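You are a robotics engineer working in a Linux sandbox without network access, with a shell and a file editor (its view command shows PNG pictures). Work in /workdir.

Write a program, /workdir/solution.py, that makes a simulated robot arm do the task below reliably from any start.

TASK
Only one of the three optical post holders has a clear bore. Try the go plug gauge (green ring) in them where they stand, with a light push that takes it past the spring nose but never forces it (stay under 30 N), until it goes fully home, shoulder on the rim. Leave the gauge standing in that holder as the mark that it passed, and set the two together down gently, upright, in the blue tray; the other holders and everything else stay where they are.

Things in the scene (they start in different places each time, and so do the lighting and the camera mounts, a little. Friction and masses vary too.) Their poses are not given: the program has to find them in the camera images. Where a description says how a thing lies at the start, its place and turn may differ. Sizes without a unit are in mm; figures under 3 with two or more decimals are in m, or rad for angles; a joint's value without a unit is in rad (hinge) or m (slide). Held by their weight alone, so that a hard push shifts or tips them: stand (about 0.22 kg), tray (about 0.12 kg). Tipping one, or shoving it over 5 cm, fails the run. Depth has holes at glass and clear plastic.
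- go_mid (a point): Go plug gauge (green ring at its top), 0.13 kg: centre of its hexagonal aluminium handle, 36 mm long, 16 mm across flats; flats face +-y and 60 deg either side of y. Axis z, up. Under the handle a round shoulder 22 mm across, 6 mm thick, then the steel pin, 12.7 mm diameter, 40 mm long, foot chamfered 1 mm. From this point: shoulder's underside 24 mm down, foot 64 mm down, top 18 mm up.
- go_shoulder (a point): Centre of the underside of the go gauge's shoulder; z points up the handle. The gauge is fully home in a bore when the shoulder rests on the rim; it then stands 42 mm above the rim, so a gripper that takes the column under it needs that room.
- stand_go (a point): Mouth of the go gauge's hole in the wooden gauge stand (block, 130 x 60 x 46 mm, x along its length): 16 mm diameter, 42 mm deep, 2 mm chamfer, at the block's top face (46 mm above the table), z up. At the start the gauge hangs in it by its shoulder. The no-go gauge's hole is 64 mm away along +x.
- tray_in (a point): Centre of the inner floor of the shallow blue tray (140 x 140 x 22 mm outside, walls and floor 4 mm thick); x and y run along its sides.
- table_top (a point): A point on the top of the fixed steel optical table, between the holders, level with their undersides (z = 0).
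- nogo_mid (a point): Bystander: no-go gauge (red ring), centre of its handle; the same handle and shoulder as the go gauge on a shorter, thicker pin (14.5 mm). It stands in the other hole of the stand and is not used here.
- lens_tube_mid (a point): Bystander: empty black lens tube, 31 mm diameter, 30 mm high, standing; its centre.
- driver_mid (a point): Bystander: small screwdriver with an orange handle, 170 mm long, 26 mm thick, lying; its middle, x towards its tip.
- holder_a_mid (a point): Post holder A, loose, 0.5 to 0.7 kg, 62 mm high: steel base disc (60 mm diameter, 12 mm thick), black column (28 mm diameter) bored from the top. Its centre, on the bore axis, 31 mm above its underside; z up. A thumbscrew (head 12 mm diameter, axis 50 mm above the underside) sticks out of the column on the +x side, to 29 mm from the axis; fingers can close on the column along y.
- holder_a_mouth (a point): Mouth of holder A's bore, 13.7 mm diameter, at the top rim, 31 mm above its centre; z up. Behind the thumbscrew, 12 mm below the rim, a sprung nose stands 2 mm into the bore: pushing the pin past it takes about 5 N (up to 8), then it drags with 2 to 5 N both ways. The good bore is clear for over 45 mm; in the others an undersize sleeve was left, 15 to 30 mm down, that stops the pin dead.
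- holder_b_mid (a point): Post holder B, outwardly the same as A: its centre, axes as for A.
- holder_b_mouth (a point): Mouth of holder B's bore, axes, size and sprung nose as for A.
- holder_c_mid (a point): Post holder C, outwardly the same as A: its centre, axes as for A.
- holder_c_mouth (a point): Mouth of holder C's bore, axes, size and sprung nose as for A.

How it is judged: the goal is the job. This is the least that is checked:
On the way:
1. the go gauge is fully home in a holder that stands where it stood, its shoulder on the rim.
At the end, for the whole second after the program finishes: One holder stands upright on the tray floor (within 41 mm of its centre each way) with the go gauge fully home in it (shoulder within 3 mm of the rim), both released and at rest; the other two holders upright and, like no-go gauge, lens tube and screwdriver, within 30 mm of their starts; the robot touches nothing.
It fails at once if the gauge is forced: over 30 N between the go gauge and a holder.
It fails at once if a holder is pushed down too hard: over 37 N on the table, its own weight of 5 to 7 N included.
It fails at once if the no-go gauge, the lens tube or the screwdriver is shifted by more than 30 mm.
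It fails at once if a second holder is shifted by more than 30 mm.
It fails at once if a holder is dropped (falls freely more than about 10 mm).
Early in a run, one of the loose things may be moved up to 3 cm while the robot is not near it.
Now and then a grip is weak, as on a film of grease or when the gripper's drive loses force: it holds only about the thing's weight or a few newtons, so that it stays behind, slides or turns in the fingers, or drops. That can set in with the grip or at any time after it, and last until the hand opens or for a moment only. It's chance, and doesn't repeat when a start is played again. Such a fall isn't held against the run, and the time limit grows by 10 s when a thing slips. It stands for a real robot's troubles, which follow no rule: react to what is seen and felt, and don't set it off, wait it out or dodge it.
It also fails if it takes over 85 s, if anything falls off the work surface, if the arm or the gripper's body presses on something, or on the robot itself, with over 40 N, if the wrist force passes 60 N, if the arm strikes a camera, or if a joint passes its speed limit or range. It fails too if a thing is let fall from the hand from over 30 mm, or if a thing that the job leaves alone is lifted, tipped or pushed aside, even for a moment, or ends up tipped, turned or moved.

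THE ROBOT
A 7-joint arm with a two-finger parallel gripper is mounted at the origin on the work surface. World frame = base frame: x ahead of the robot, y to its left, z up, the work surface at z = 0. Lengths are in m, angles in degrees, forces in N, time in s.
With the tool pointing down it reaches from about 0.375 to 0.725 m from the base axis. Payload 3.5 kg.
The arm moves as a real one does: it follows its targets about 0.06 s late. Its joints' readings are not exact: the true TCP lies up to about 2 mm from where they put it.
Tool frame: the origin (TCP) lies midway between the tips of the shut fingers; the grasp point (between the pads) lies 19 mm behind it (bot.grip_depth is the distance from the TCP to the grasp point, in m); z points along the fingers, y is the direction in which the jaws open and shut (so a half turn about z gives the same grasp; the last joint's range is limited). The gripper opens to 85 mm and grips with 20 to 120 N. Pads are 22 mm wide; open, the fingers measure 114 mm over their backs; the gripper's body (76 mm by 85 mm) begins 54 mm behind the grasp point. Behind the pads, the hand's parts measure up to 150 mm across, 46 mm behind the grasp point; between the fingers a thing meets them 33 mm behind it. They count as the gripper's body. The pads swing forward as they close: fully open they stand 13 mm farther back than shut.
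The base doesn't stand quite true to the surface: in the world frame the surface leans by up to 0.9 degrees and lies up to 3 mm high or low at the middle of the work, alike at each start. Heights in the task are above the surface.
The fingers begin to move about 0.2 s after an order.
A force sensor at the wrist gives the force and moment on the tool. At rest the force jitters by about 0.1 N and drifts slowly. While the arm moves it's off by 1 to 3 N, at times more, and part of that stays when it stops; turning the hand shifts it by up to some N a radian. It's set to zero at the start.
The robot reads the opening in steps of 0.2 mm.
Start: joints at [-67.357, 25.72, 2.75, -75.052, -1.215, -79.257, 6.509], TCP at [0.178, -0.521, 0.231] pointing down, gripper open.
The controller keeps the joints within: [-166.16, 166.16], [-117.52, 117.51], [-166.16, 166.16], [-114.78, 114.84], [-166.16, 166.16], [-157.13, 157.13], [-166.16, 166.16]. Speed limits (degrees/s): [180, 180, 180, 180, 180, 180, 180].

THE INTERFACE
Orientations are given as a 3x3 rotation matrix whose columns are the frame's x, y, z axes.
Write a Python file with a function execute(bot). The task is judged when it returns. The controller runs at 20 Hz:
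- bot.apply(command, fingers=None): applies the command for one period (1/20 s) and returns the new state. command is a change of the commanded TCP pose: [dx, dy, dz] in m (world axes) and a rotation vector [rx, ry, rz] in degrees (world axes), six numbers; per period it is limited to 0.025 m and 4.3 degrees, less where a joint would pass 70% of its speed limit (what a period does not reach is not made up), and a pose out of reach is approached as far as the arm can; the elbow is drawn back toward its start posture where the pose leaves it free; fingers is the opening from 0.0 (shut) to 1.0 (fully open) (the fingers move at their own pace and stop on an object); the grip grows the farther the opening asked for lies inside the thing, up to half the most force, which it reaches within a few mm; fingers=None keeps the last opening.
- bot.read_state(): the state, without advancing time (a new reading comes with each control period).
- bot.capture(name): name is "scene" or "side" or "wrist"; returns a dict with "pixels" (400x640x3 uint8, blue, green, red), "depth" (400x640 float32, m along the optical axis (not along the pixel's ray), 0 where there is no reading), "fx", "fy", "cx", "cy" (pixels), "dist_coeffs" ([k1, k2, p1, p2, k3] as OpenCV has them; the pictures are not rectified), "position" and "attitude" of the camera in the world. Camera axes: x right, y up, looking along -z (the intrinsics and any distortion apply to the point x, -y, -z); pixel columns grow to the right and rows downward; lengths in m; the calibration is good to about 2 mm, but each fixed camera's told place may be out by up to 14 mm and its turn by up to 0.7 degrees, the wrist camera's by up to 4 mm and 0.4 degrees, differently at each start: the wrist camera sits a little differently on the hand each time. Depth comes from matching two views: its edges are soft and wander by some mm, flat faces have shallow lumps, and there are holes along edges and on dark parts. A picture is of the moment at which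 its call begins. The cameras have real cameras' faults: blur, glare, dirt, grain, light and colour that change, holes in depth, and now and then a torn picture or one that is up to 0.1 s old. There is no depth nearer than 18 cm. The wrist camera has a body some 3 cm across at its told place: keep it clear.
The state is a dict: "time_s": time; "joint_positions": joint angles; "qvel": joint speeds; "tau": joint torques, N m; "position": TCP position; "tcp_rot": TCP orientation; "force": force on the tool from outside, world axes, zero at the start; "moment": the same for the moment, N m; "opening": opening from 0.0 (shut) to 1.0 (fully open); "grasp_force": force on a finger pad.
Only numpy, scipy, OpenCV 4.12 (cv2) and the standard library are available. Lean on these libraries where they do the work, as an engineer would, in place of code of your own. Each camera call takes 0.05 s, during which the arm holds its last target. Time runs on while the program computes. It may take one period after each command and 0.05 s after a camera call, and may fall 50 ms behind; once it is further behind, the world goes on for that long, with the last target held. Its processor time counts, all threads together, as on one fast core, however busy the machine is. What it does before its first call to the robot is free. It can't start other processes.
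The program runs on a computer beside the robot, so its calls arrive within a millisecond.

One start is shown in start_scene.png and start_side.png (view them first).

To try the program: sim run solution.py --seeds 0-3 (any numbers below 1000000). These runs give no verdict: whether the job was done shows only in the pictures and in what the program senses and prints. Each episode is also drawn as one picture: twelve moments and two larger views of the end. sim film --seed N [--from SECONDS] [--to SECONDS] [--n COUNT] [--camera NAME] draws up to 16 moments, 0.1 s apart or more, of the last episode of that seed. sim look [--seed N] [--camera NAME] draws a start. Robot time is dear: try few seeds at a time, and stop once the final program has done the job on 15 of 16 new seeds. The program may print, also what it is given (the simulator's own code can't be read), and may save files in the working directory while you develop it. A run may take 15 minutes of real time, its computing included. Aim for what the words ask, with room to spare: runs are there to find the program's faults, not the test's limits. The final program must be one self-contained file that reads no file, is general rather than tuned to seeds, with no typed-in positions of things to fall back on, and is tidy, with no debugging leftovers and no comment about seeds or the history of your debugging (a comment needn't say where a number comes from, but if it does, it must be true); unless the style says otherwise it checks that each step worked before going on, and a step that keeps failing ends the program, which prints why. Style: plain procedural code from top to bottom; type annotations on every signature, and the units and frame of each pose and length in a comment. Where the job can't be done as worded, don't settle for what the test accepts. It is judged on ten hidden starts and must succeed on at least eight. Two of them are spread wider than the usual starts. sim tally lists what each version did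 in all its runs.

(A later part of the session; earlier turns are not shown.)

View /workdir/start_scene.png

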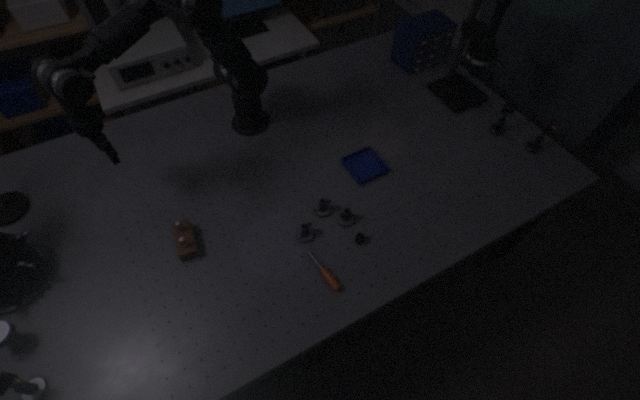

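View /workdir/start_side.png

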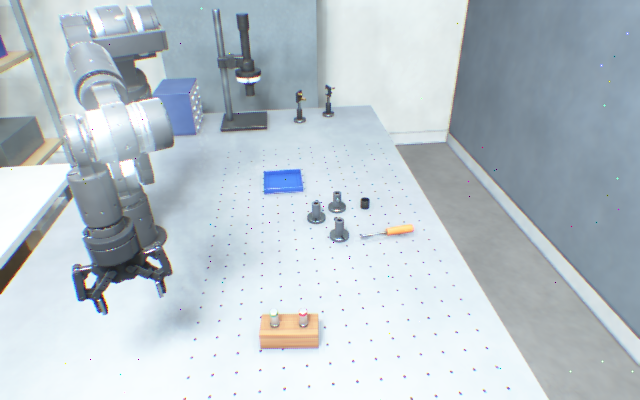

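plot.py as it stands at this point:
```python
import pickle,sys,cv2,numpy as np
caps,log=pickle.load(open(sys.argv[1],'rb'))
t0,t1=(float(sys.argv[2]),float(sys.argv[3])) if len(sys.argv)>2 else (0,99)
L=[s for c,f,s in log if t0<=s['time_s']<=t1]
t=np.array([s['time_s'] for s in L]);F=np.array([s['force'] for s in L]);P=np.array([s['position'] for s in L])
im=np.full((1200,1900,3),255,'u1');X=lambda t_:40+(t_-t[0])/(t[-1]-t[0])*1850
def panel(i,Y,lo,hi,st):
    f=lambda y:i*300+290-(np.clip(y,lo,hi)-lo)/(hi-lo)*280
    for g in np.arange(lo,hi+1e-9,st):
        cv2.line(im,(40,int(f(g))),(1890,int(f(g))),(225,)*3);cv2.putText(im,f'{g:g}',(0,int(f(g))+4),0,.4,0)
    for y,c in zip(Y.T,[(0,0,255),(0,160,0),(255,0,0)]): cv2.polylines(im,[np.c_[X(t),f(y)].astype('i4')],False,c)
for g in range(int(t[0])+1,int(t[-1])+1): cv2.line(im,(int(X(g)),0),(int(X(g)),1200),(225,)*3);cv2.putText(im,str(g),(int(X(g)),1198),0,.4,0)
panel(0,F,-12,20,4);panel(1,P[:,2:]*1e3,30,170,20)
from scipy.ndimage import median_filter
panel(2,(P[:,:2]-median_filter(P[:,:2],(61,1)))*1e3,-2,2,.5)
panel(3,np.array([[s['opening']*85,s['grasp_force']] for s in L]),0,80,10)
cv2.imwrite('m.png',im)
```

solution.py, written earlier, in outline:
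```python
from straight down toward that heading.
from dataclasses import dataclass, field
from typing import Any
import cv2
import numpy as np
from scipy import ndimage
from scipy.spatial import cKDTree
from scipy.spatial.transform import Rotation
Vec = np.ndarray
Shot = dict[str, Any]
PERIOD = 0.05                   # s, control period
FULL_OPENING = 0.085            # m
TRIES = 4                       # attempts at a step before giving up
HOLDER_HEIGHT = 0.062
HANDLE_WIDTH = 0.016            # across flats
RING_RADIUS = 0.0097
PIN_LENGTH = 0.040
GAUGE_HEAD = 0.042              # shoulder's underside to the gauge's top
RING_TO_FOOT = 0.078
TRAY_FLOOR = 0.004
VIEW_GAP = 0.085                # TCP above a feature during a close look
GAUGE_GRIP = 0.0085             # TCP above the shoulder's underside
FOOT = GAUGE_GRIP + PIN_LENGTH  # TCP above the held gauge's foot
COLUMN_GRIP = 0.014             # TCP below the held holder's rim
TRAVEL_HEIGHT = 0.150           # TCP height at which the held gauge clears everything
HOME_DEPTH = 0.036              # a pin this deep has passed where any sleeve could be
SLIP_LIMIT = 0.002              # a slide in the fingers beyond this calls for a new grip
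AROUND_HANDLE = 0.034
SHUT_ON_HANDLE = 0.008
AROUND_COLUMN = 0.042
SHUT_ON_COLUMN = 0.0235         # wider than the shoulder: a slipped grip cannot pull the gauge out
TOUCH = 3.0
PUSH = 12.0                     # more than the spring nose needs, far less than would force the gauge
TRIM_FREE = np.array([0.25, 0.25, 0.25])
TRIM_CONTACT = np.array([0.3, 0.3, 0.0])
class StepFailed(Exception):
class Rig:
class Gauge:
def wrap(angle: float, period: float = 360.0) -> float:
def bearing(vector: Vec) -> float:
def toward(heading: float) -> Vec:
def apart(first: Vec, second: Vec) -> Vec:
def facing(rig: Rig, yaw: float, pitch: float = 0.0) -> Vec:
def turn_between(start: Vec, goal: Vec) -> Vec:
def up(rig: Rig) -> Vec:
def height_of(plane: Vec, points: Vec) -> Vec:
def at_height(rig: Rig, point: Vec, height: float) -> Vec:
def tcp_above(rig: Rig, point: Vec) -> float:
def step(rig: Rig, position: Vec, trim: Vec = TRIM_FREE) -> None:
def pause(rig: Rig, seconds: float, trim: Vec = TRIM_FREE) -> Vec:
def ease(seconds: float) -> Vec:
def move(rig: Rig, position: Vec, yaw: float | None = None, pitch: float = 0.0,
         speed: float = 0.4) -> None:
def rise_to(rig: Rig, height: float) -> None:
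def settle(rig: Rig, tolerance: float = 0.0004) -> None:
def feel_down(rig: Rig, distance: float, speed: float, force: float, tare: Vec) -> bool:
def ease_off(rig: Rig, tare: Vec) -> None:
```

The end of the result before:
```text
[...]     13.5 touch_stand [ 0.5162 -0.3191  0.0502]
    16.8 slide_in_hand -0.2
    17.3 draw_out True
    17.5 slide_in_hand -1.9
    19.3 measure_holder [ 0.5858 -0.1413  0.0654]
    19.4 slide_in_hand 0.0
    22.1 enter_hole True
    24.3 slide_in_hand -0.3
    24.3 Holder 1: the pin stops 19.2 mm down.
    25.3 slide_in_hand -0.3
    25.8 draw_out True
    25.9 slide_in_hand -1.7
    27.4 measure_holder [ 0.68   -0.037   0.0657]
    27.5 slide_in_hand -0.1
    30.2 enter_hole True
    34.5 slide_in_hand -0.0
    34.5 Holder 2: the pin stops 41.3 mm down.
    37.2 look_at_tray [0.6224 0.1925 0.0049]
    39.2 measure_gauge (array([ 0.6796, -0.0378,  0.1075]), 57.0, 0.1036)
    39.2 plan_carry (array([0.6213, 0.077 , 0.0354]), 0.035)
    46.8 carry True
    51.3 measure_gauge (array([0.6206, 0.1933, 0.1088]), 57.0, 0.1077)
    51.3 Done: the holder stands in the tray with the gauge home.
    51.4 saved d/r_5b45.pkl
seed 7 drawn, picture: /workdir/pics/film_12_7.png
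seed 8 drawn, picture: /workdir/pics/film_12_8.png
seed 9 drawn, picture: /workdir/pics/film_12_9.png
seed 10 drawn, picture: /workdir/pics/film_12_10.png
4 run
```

```bash
cd /workdir; cat > off.py <<'E'
import pickle,numpy as np,cv2
from solution import *
np.set_printoptions(precision=4,suppress=True,linewidth=200)
def load(f):
    caps,log=pickle.load(open(f'd/r_{f}.pkl','rb'))
    for n,c,s in caps:
        if c['pixels'].ndim==1: c['pixels']=cv2.imdecode(c['pixels'],1);c['depth']=cv2.imdecode(c['depth'],-1).astype('f4')/2e4
    return caps,log
class B:
    def __init__(s,c,st): s.c=c;s.s=st
    def capture(s,n): return s.c
    def read_state(s): return s.s
def shot(cap):
    n,c,s=cap;rig=Rig(B(c,s),s,s['position'],s['tcp_rot'],0)
    if hasattr(rig,'mount'): rig.mount=s['tcp_rot'].T@c['attitude'];rig.camera=s['tcp_rot'].T@(c['position']-s['position'])
    return take_shot(rig)
E
python3 -c "
from off import *
caps,log=load('418c')
for c in caps: s=shot(c);print(find_holders(s),[float(height_of(s['plane'],h)) for h in find_holders(s)],find_gauges(s))
cv2.imwrite('m2.png',np.vstack([np.hstack([c[1]['pixels'] for c in caps[i:i+3]]) for i in (0,3,6)]))
"; python3 plot.py d/r_b099.pkl 12 47
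```

View /workdir/m2.png

View /workdir/m.png

```text
[array([ 0.423 , -0.1984,  0.0618]), array([0.4909, 0.0535, 0.059 ]), array([ 0.4591, -0.0383,  0.0595])] [0.06178696041230907, 0.06164713070287671, 0.06126952705176595] [array([ 0.4716, -0.3715,  0.0907]), array([ 0.5266, -0.4003,  0.0918])]
[array([ 0.4212, -0.1966,  0.0623]), array([ 0.45  , -0.0321,  0.0606]), array([0.4812, 0.0525, 0.0597]), array([ 0.5237, -0.3968,  0.0665])] [0.0614134360610899, 0.0616441107727176, 0.06140092355851042, 0.061595826843405185] [array([ 0.4688, -0.371 ,  0.0916])]
[array([0.4781, 0.0518, 0.0609])] [0.061752172141634074] []
[] [] []
[array([ 0.4506, -0.031 ,  0.0596]), array([0.4813, 0.0524, 0.0592]), array([ 0.527 , -0.3954,  0.0702])] [0.06127264119352535, 0.06129699281786861, 0.06713762823385416] [array([ 0.4701, -0.3669,  0.0895])]
[] [] [array([ 0.4727, -0.3705,  0.0902]), array([ 0.5285, -0.4017,  0.0907])]
[array([0.4846, 0.0523, 0.0579]), array([ 0.4239, -0.1996,  0.0615]), array([ 0.4546, -0.0342,  0.0594])] [0.06105302261894227, 0.06152422107033419, 0.061485853361158985] [array([ 0.4718, -0.3721,  0.0906])]
[array([ 0.4202, -0.1985,  0.0629]), array([0.4812, 0.0513, 0.0599]), array([ 0.45  , -0.0332,  0.0615])] [0.061054245077946184, 0.061192056350352686, 0.06184357151563167] [array([ 0.4679, -0.3653,  0.0878])]
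[array([0.4799, 0.0511, 0.0619]), array([ 0.4476, -0.0328,  0.0624])] [0.0613216554900677, 0.061295867952024116] []
```

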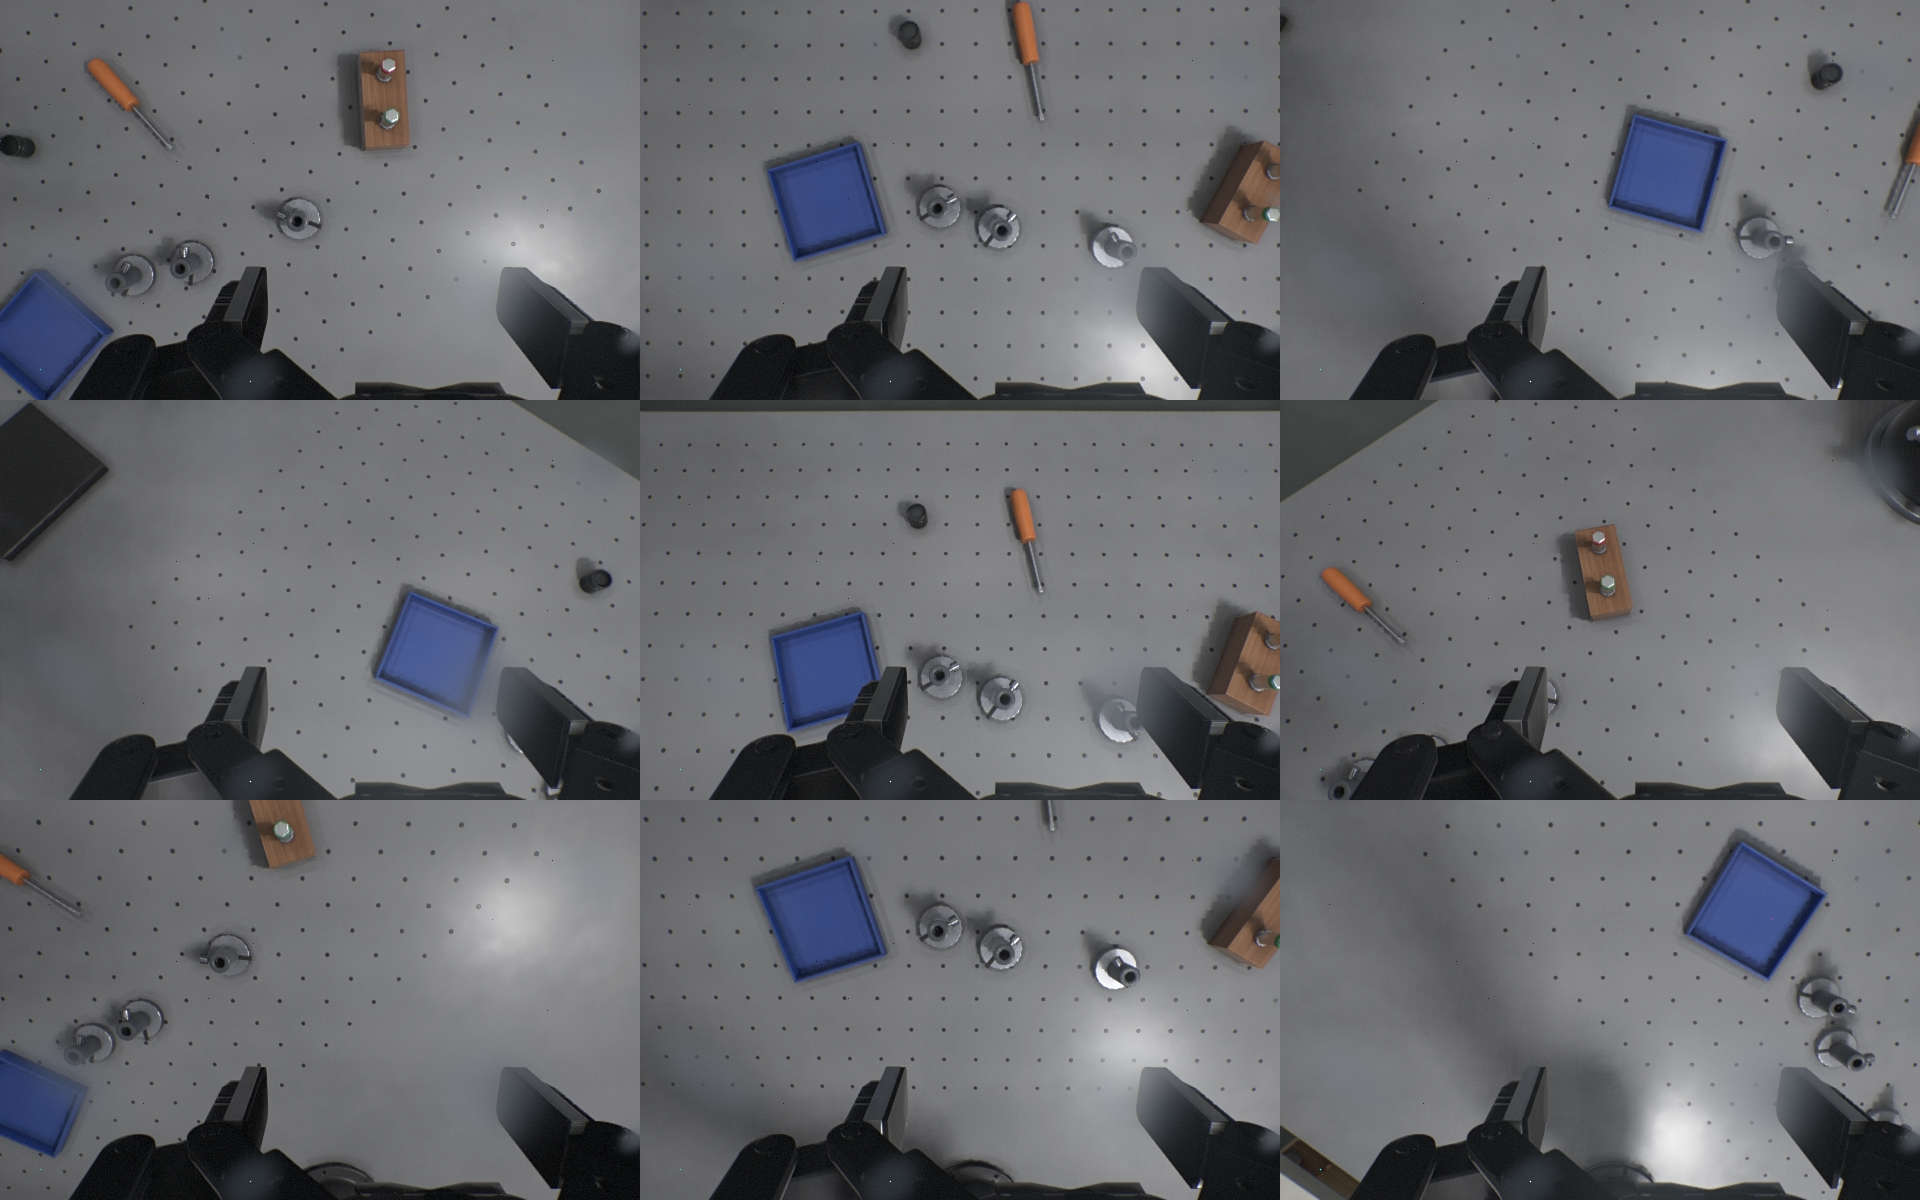

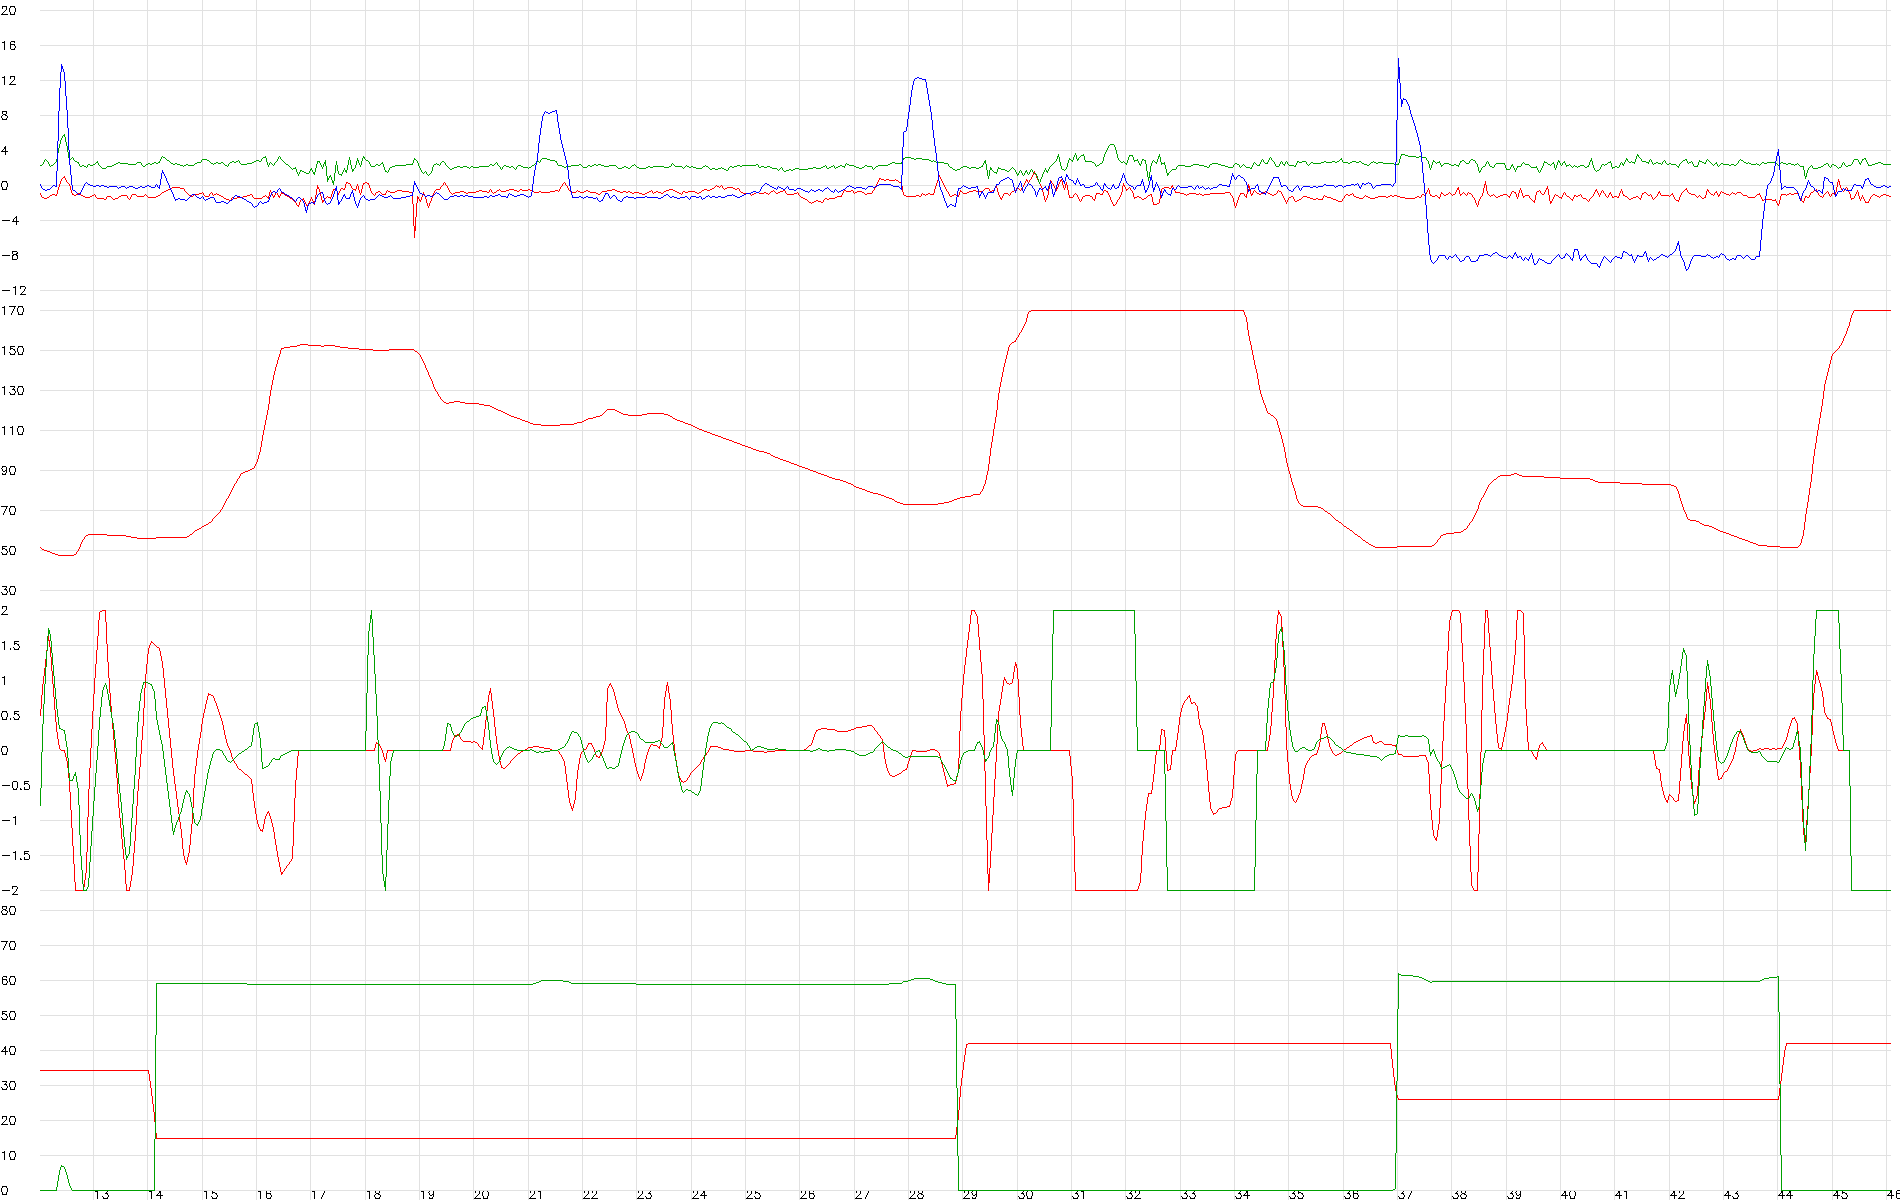

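```bash
cd /workdir; cat > e3.py <<'E'

G=[0,0.25];PP=[np.zeros(3)];LOG=[]
def step(rig,position,trim=TRIM_FREE):
    rotation = facing(rig, rig.yaw, rig.pitch)
    change = np.r_[position - rig.position, turn_between(rig.rotation, rotation)]
    error = np.r_[rig.position - rig.state["position"], turn_between(rig.state["tcp_rot"], rig.rotation)] - rig.lag
    m=trim>0;p=G[0]*error[:3]*m
    corr=np.r_[G[1]*error[:3]*m+p-PP[0],.05*error[3:]];PP[0]=p
    LOG.append(np.r_[error*[1e3,1e3,1e3,1,1,1],rig.state['time_s']])
    rig.state = rig.bot.apply(change + corr)
    rig.position, rig.rotation, rig.lag = position, rotation, 1.1 * change
def execute(bot):
    import pickle
    np.set_printoptions(precision=2,suppress=True,linewidth=200)
    state = bot.read_state()
    rig = Rig(bot, state, state["position"], state["tcp_rot"], bearing(state["tcp_rot"][:, 0]))
    z=np.array([0,0,1.]);A=np.array([.336,-.377,.13]);B=np.array([.6,-.1,.14])
    G[:]=0,.1;move(rig,A+z*.05,0);pause(rig,1)
    for g in ((0,0),(0,.04),(.6,.05),(1.0,.06),(.6,.12)):
        G[:]=g;out=[]
        for P,yaw in((B,-10),(A,10)):
            move(rig,P+z*.05-toward(yaw)*.068,yaw);pause(rig,.3);move(rig,P+z*.02);n0=len(LOG)
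            pause(rig,.6);n1=len(LOG);feel_down(rig,.015,.01,99,rig.state['force']+0);n2=len(LOG);creep_up(rig,.02);n3=len(LOG);pause(rig,.5)
            e=np.linalg.norm(np.array(LOG)[:,:2],axis=1);print(g,e[n0:n1:2],e[n1:n2:3],e[n2:n3:2],e[n3::2])
    pickle.dump(LOG,open('d/e3.pkl','wb'))
E
cat solution.py e3.py > dev.py; sim run dev.py --seeds 9
```

```text
seed 9: ran (64.7 s)
  peaks (forces smoothed over 0.04 s; joint_speed as a share of its limit): {'wrist_N': 12.18, 'joint_speed': 0.48}
  printed:
    (0, 0) [0.18 1.07 0.68 0.5  0.37 0.29] [0.25 0.49 0.3  0.74 0.38 0.21 0.18 0.18 0.18 0.18] [0.18 0.28 0.44 0.67 0.69 0.54 0.5  0.55 0.41 0.3  0.23] [0.16 0.17 0.2  0.18 0.17]
    (0, 0) [2.33 1.5  1.11 0.71 0.44 0.3 ] [0.25 0.38 0.72 0.26 0.09 0.12 0.16 0.17 0.18 0.18] [0.18 0.23 0.24 0.3  1.03 1.31 0.87 0.59 0.42 0.34 0.26] [0.07 0.09 0.17 0.2  0.19]
    (0, 0.04) [0.34 0.28 0.3  0.32 0.3  0.26] [0.36 0.35 0.57 0.11 0.19 0.27 0.29 0.28 0.25 0.22] [0.2  0.26 0.28 0.43 1.   0.76 0.59 0.32 0.22 0.35 0.48] [0.23 0.26 0.35 0.4  0.35]
    (0, 0.04) [2.27 1.35 0.94 0.51 0.39 0.55] [0.73 0.81 0.58 0.31 0.2  0.23 0.25 0.23 0.22 0.19] [0.17 0.21 0.21 0.3  1.06 1.13 0.61 0.28 0.1  0.02 0.1 ] [0.29 0.28 0.24 0.26 0.28]
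    (0.6, 0.05) [0.9  0.94 0.77 0.47 0.04 0.21] [0.24 0.17 0.35 0.04 0.11 0.14 0.14 0.14 0.13 0.12] [0.1  0.17 0.19 0.58 0.54 0.3  0.43 0.08 0.19 0.26 0.46] [0.34 0.1  0.2  0.28 0.36]
    (0.6, 0.05) [0.52 0.21 0.28 0.42 0.42 0.41] [0.33 0.1  0.11 0.13 0.06 0.11 0.11 0.11 0.1  0.09] [0.09 0.14 0.13 0.45 1.   0.32 0.33 0.12 0.04 0.05 0.06] [0.23 0.12 0.12 0.13 0.15]
    (1.0, 0.06) [10.52  2.93  7.4  13.18 17.76 12.38] [ 3.54 13.61 18.86 13.53  4.8   6.52 16.29 18.59 11.26  1.31] [ 9.83  0.7   8.82 16.8  18.02 12.36  3.92  6.06 14.99 18.36 16.35] [13.56 18.26 18.53 11.86  0.8 ]
    (1.0, 0.06) [ 3.09  6.72 10.33  4.96 16.74  2.89] [ 9.44  5.1  14.41  3.36  1.94 12.68  9.16  8.53  3.69  4.67] [13.42  6.12  6.24  3.68  6.21 11.7  10.05  9.19  0.84  3.5   9.2 ] [ 2.86  1.76  7.04 10.09 11.94]
    (0.6, 0.12) [0.65 1.27 0.58 0.9  0.21 0.29] [0.34 0.31 0.26 0.09 0.13 0.13 0.11 0.09 0.08 0.06] [0.05 0.1  0.11 0.44 0.5  0.12 0.36 0.19 0.16 0.3  0.42] [0.26 0.23 0.3  0.37 0.41]
    (0.6, 0.12) [0.28 0.33 0.31 0.33 0.41 0.49] [0.31 0.3  0.25 0.19 0.19 0.18 0.16 0.13 0.1  0.08] [0.07 0.1  0.08 0.37 0.96 0.15 0.19 0.08 0.09 0.12 0.15] [0.32 0.19 0.19 0.2  0.22]
seed 9 drawn, picture: /workdir/pics/film_13_9.png
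1 run
```

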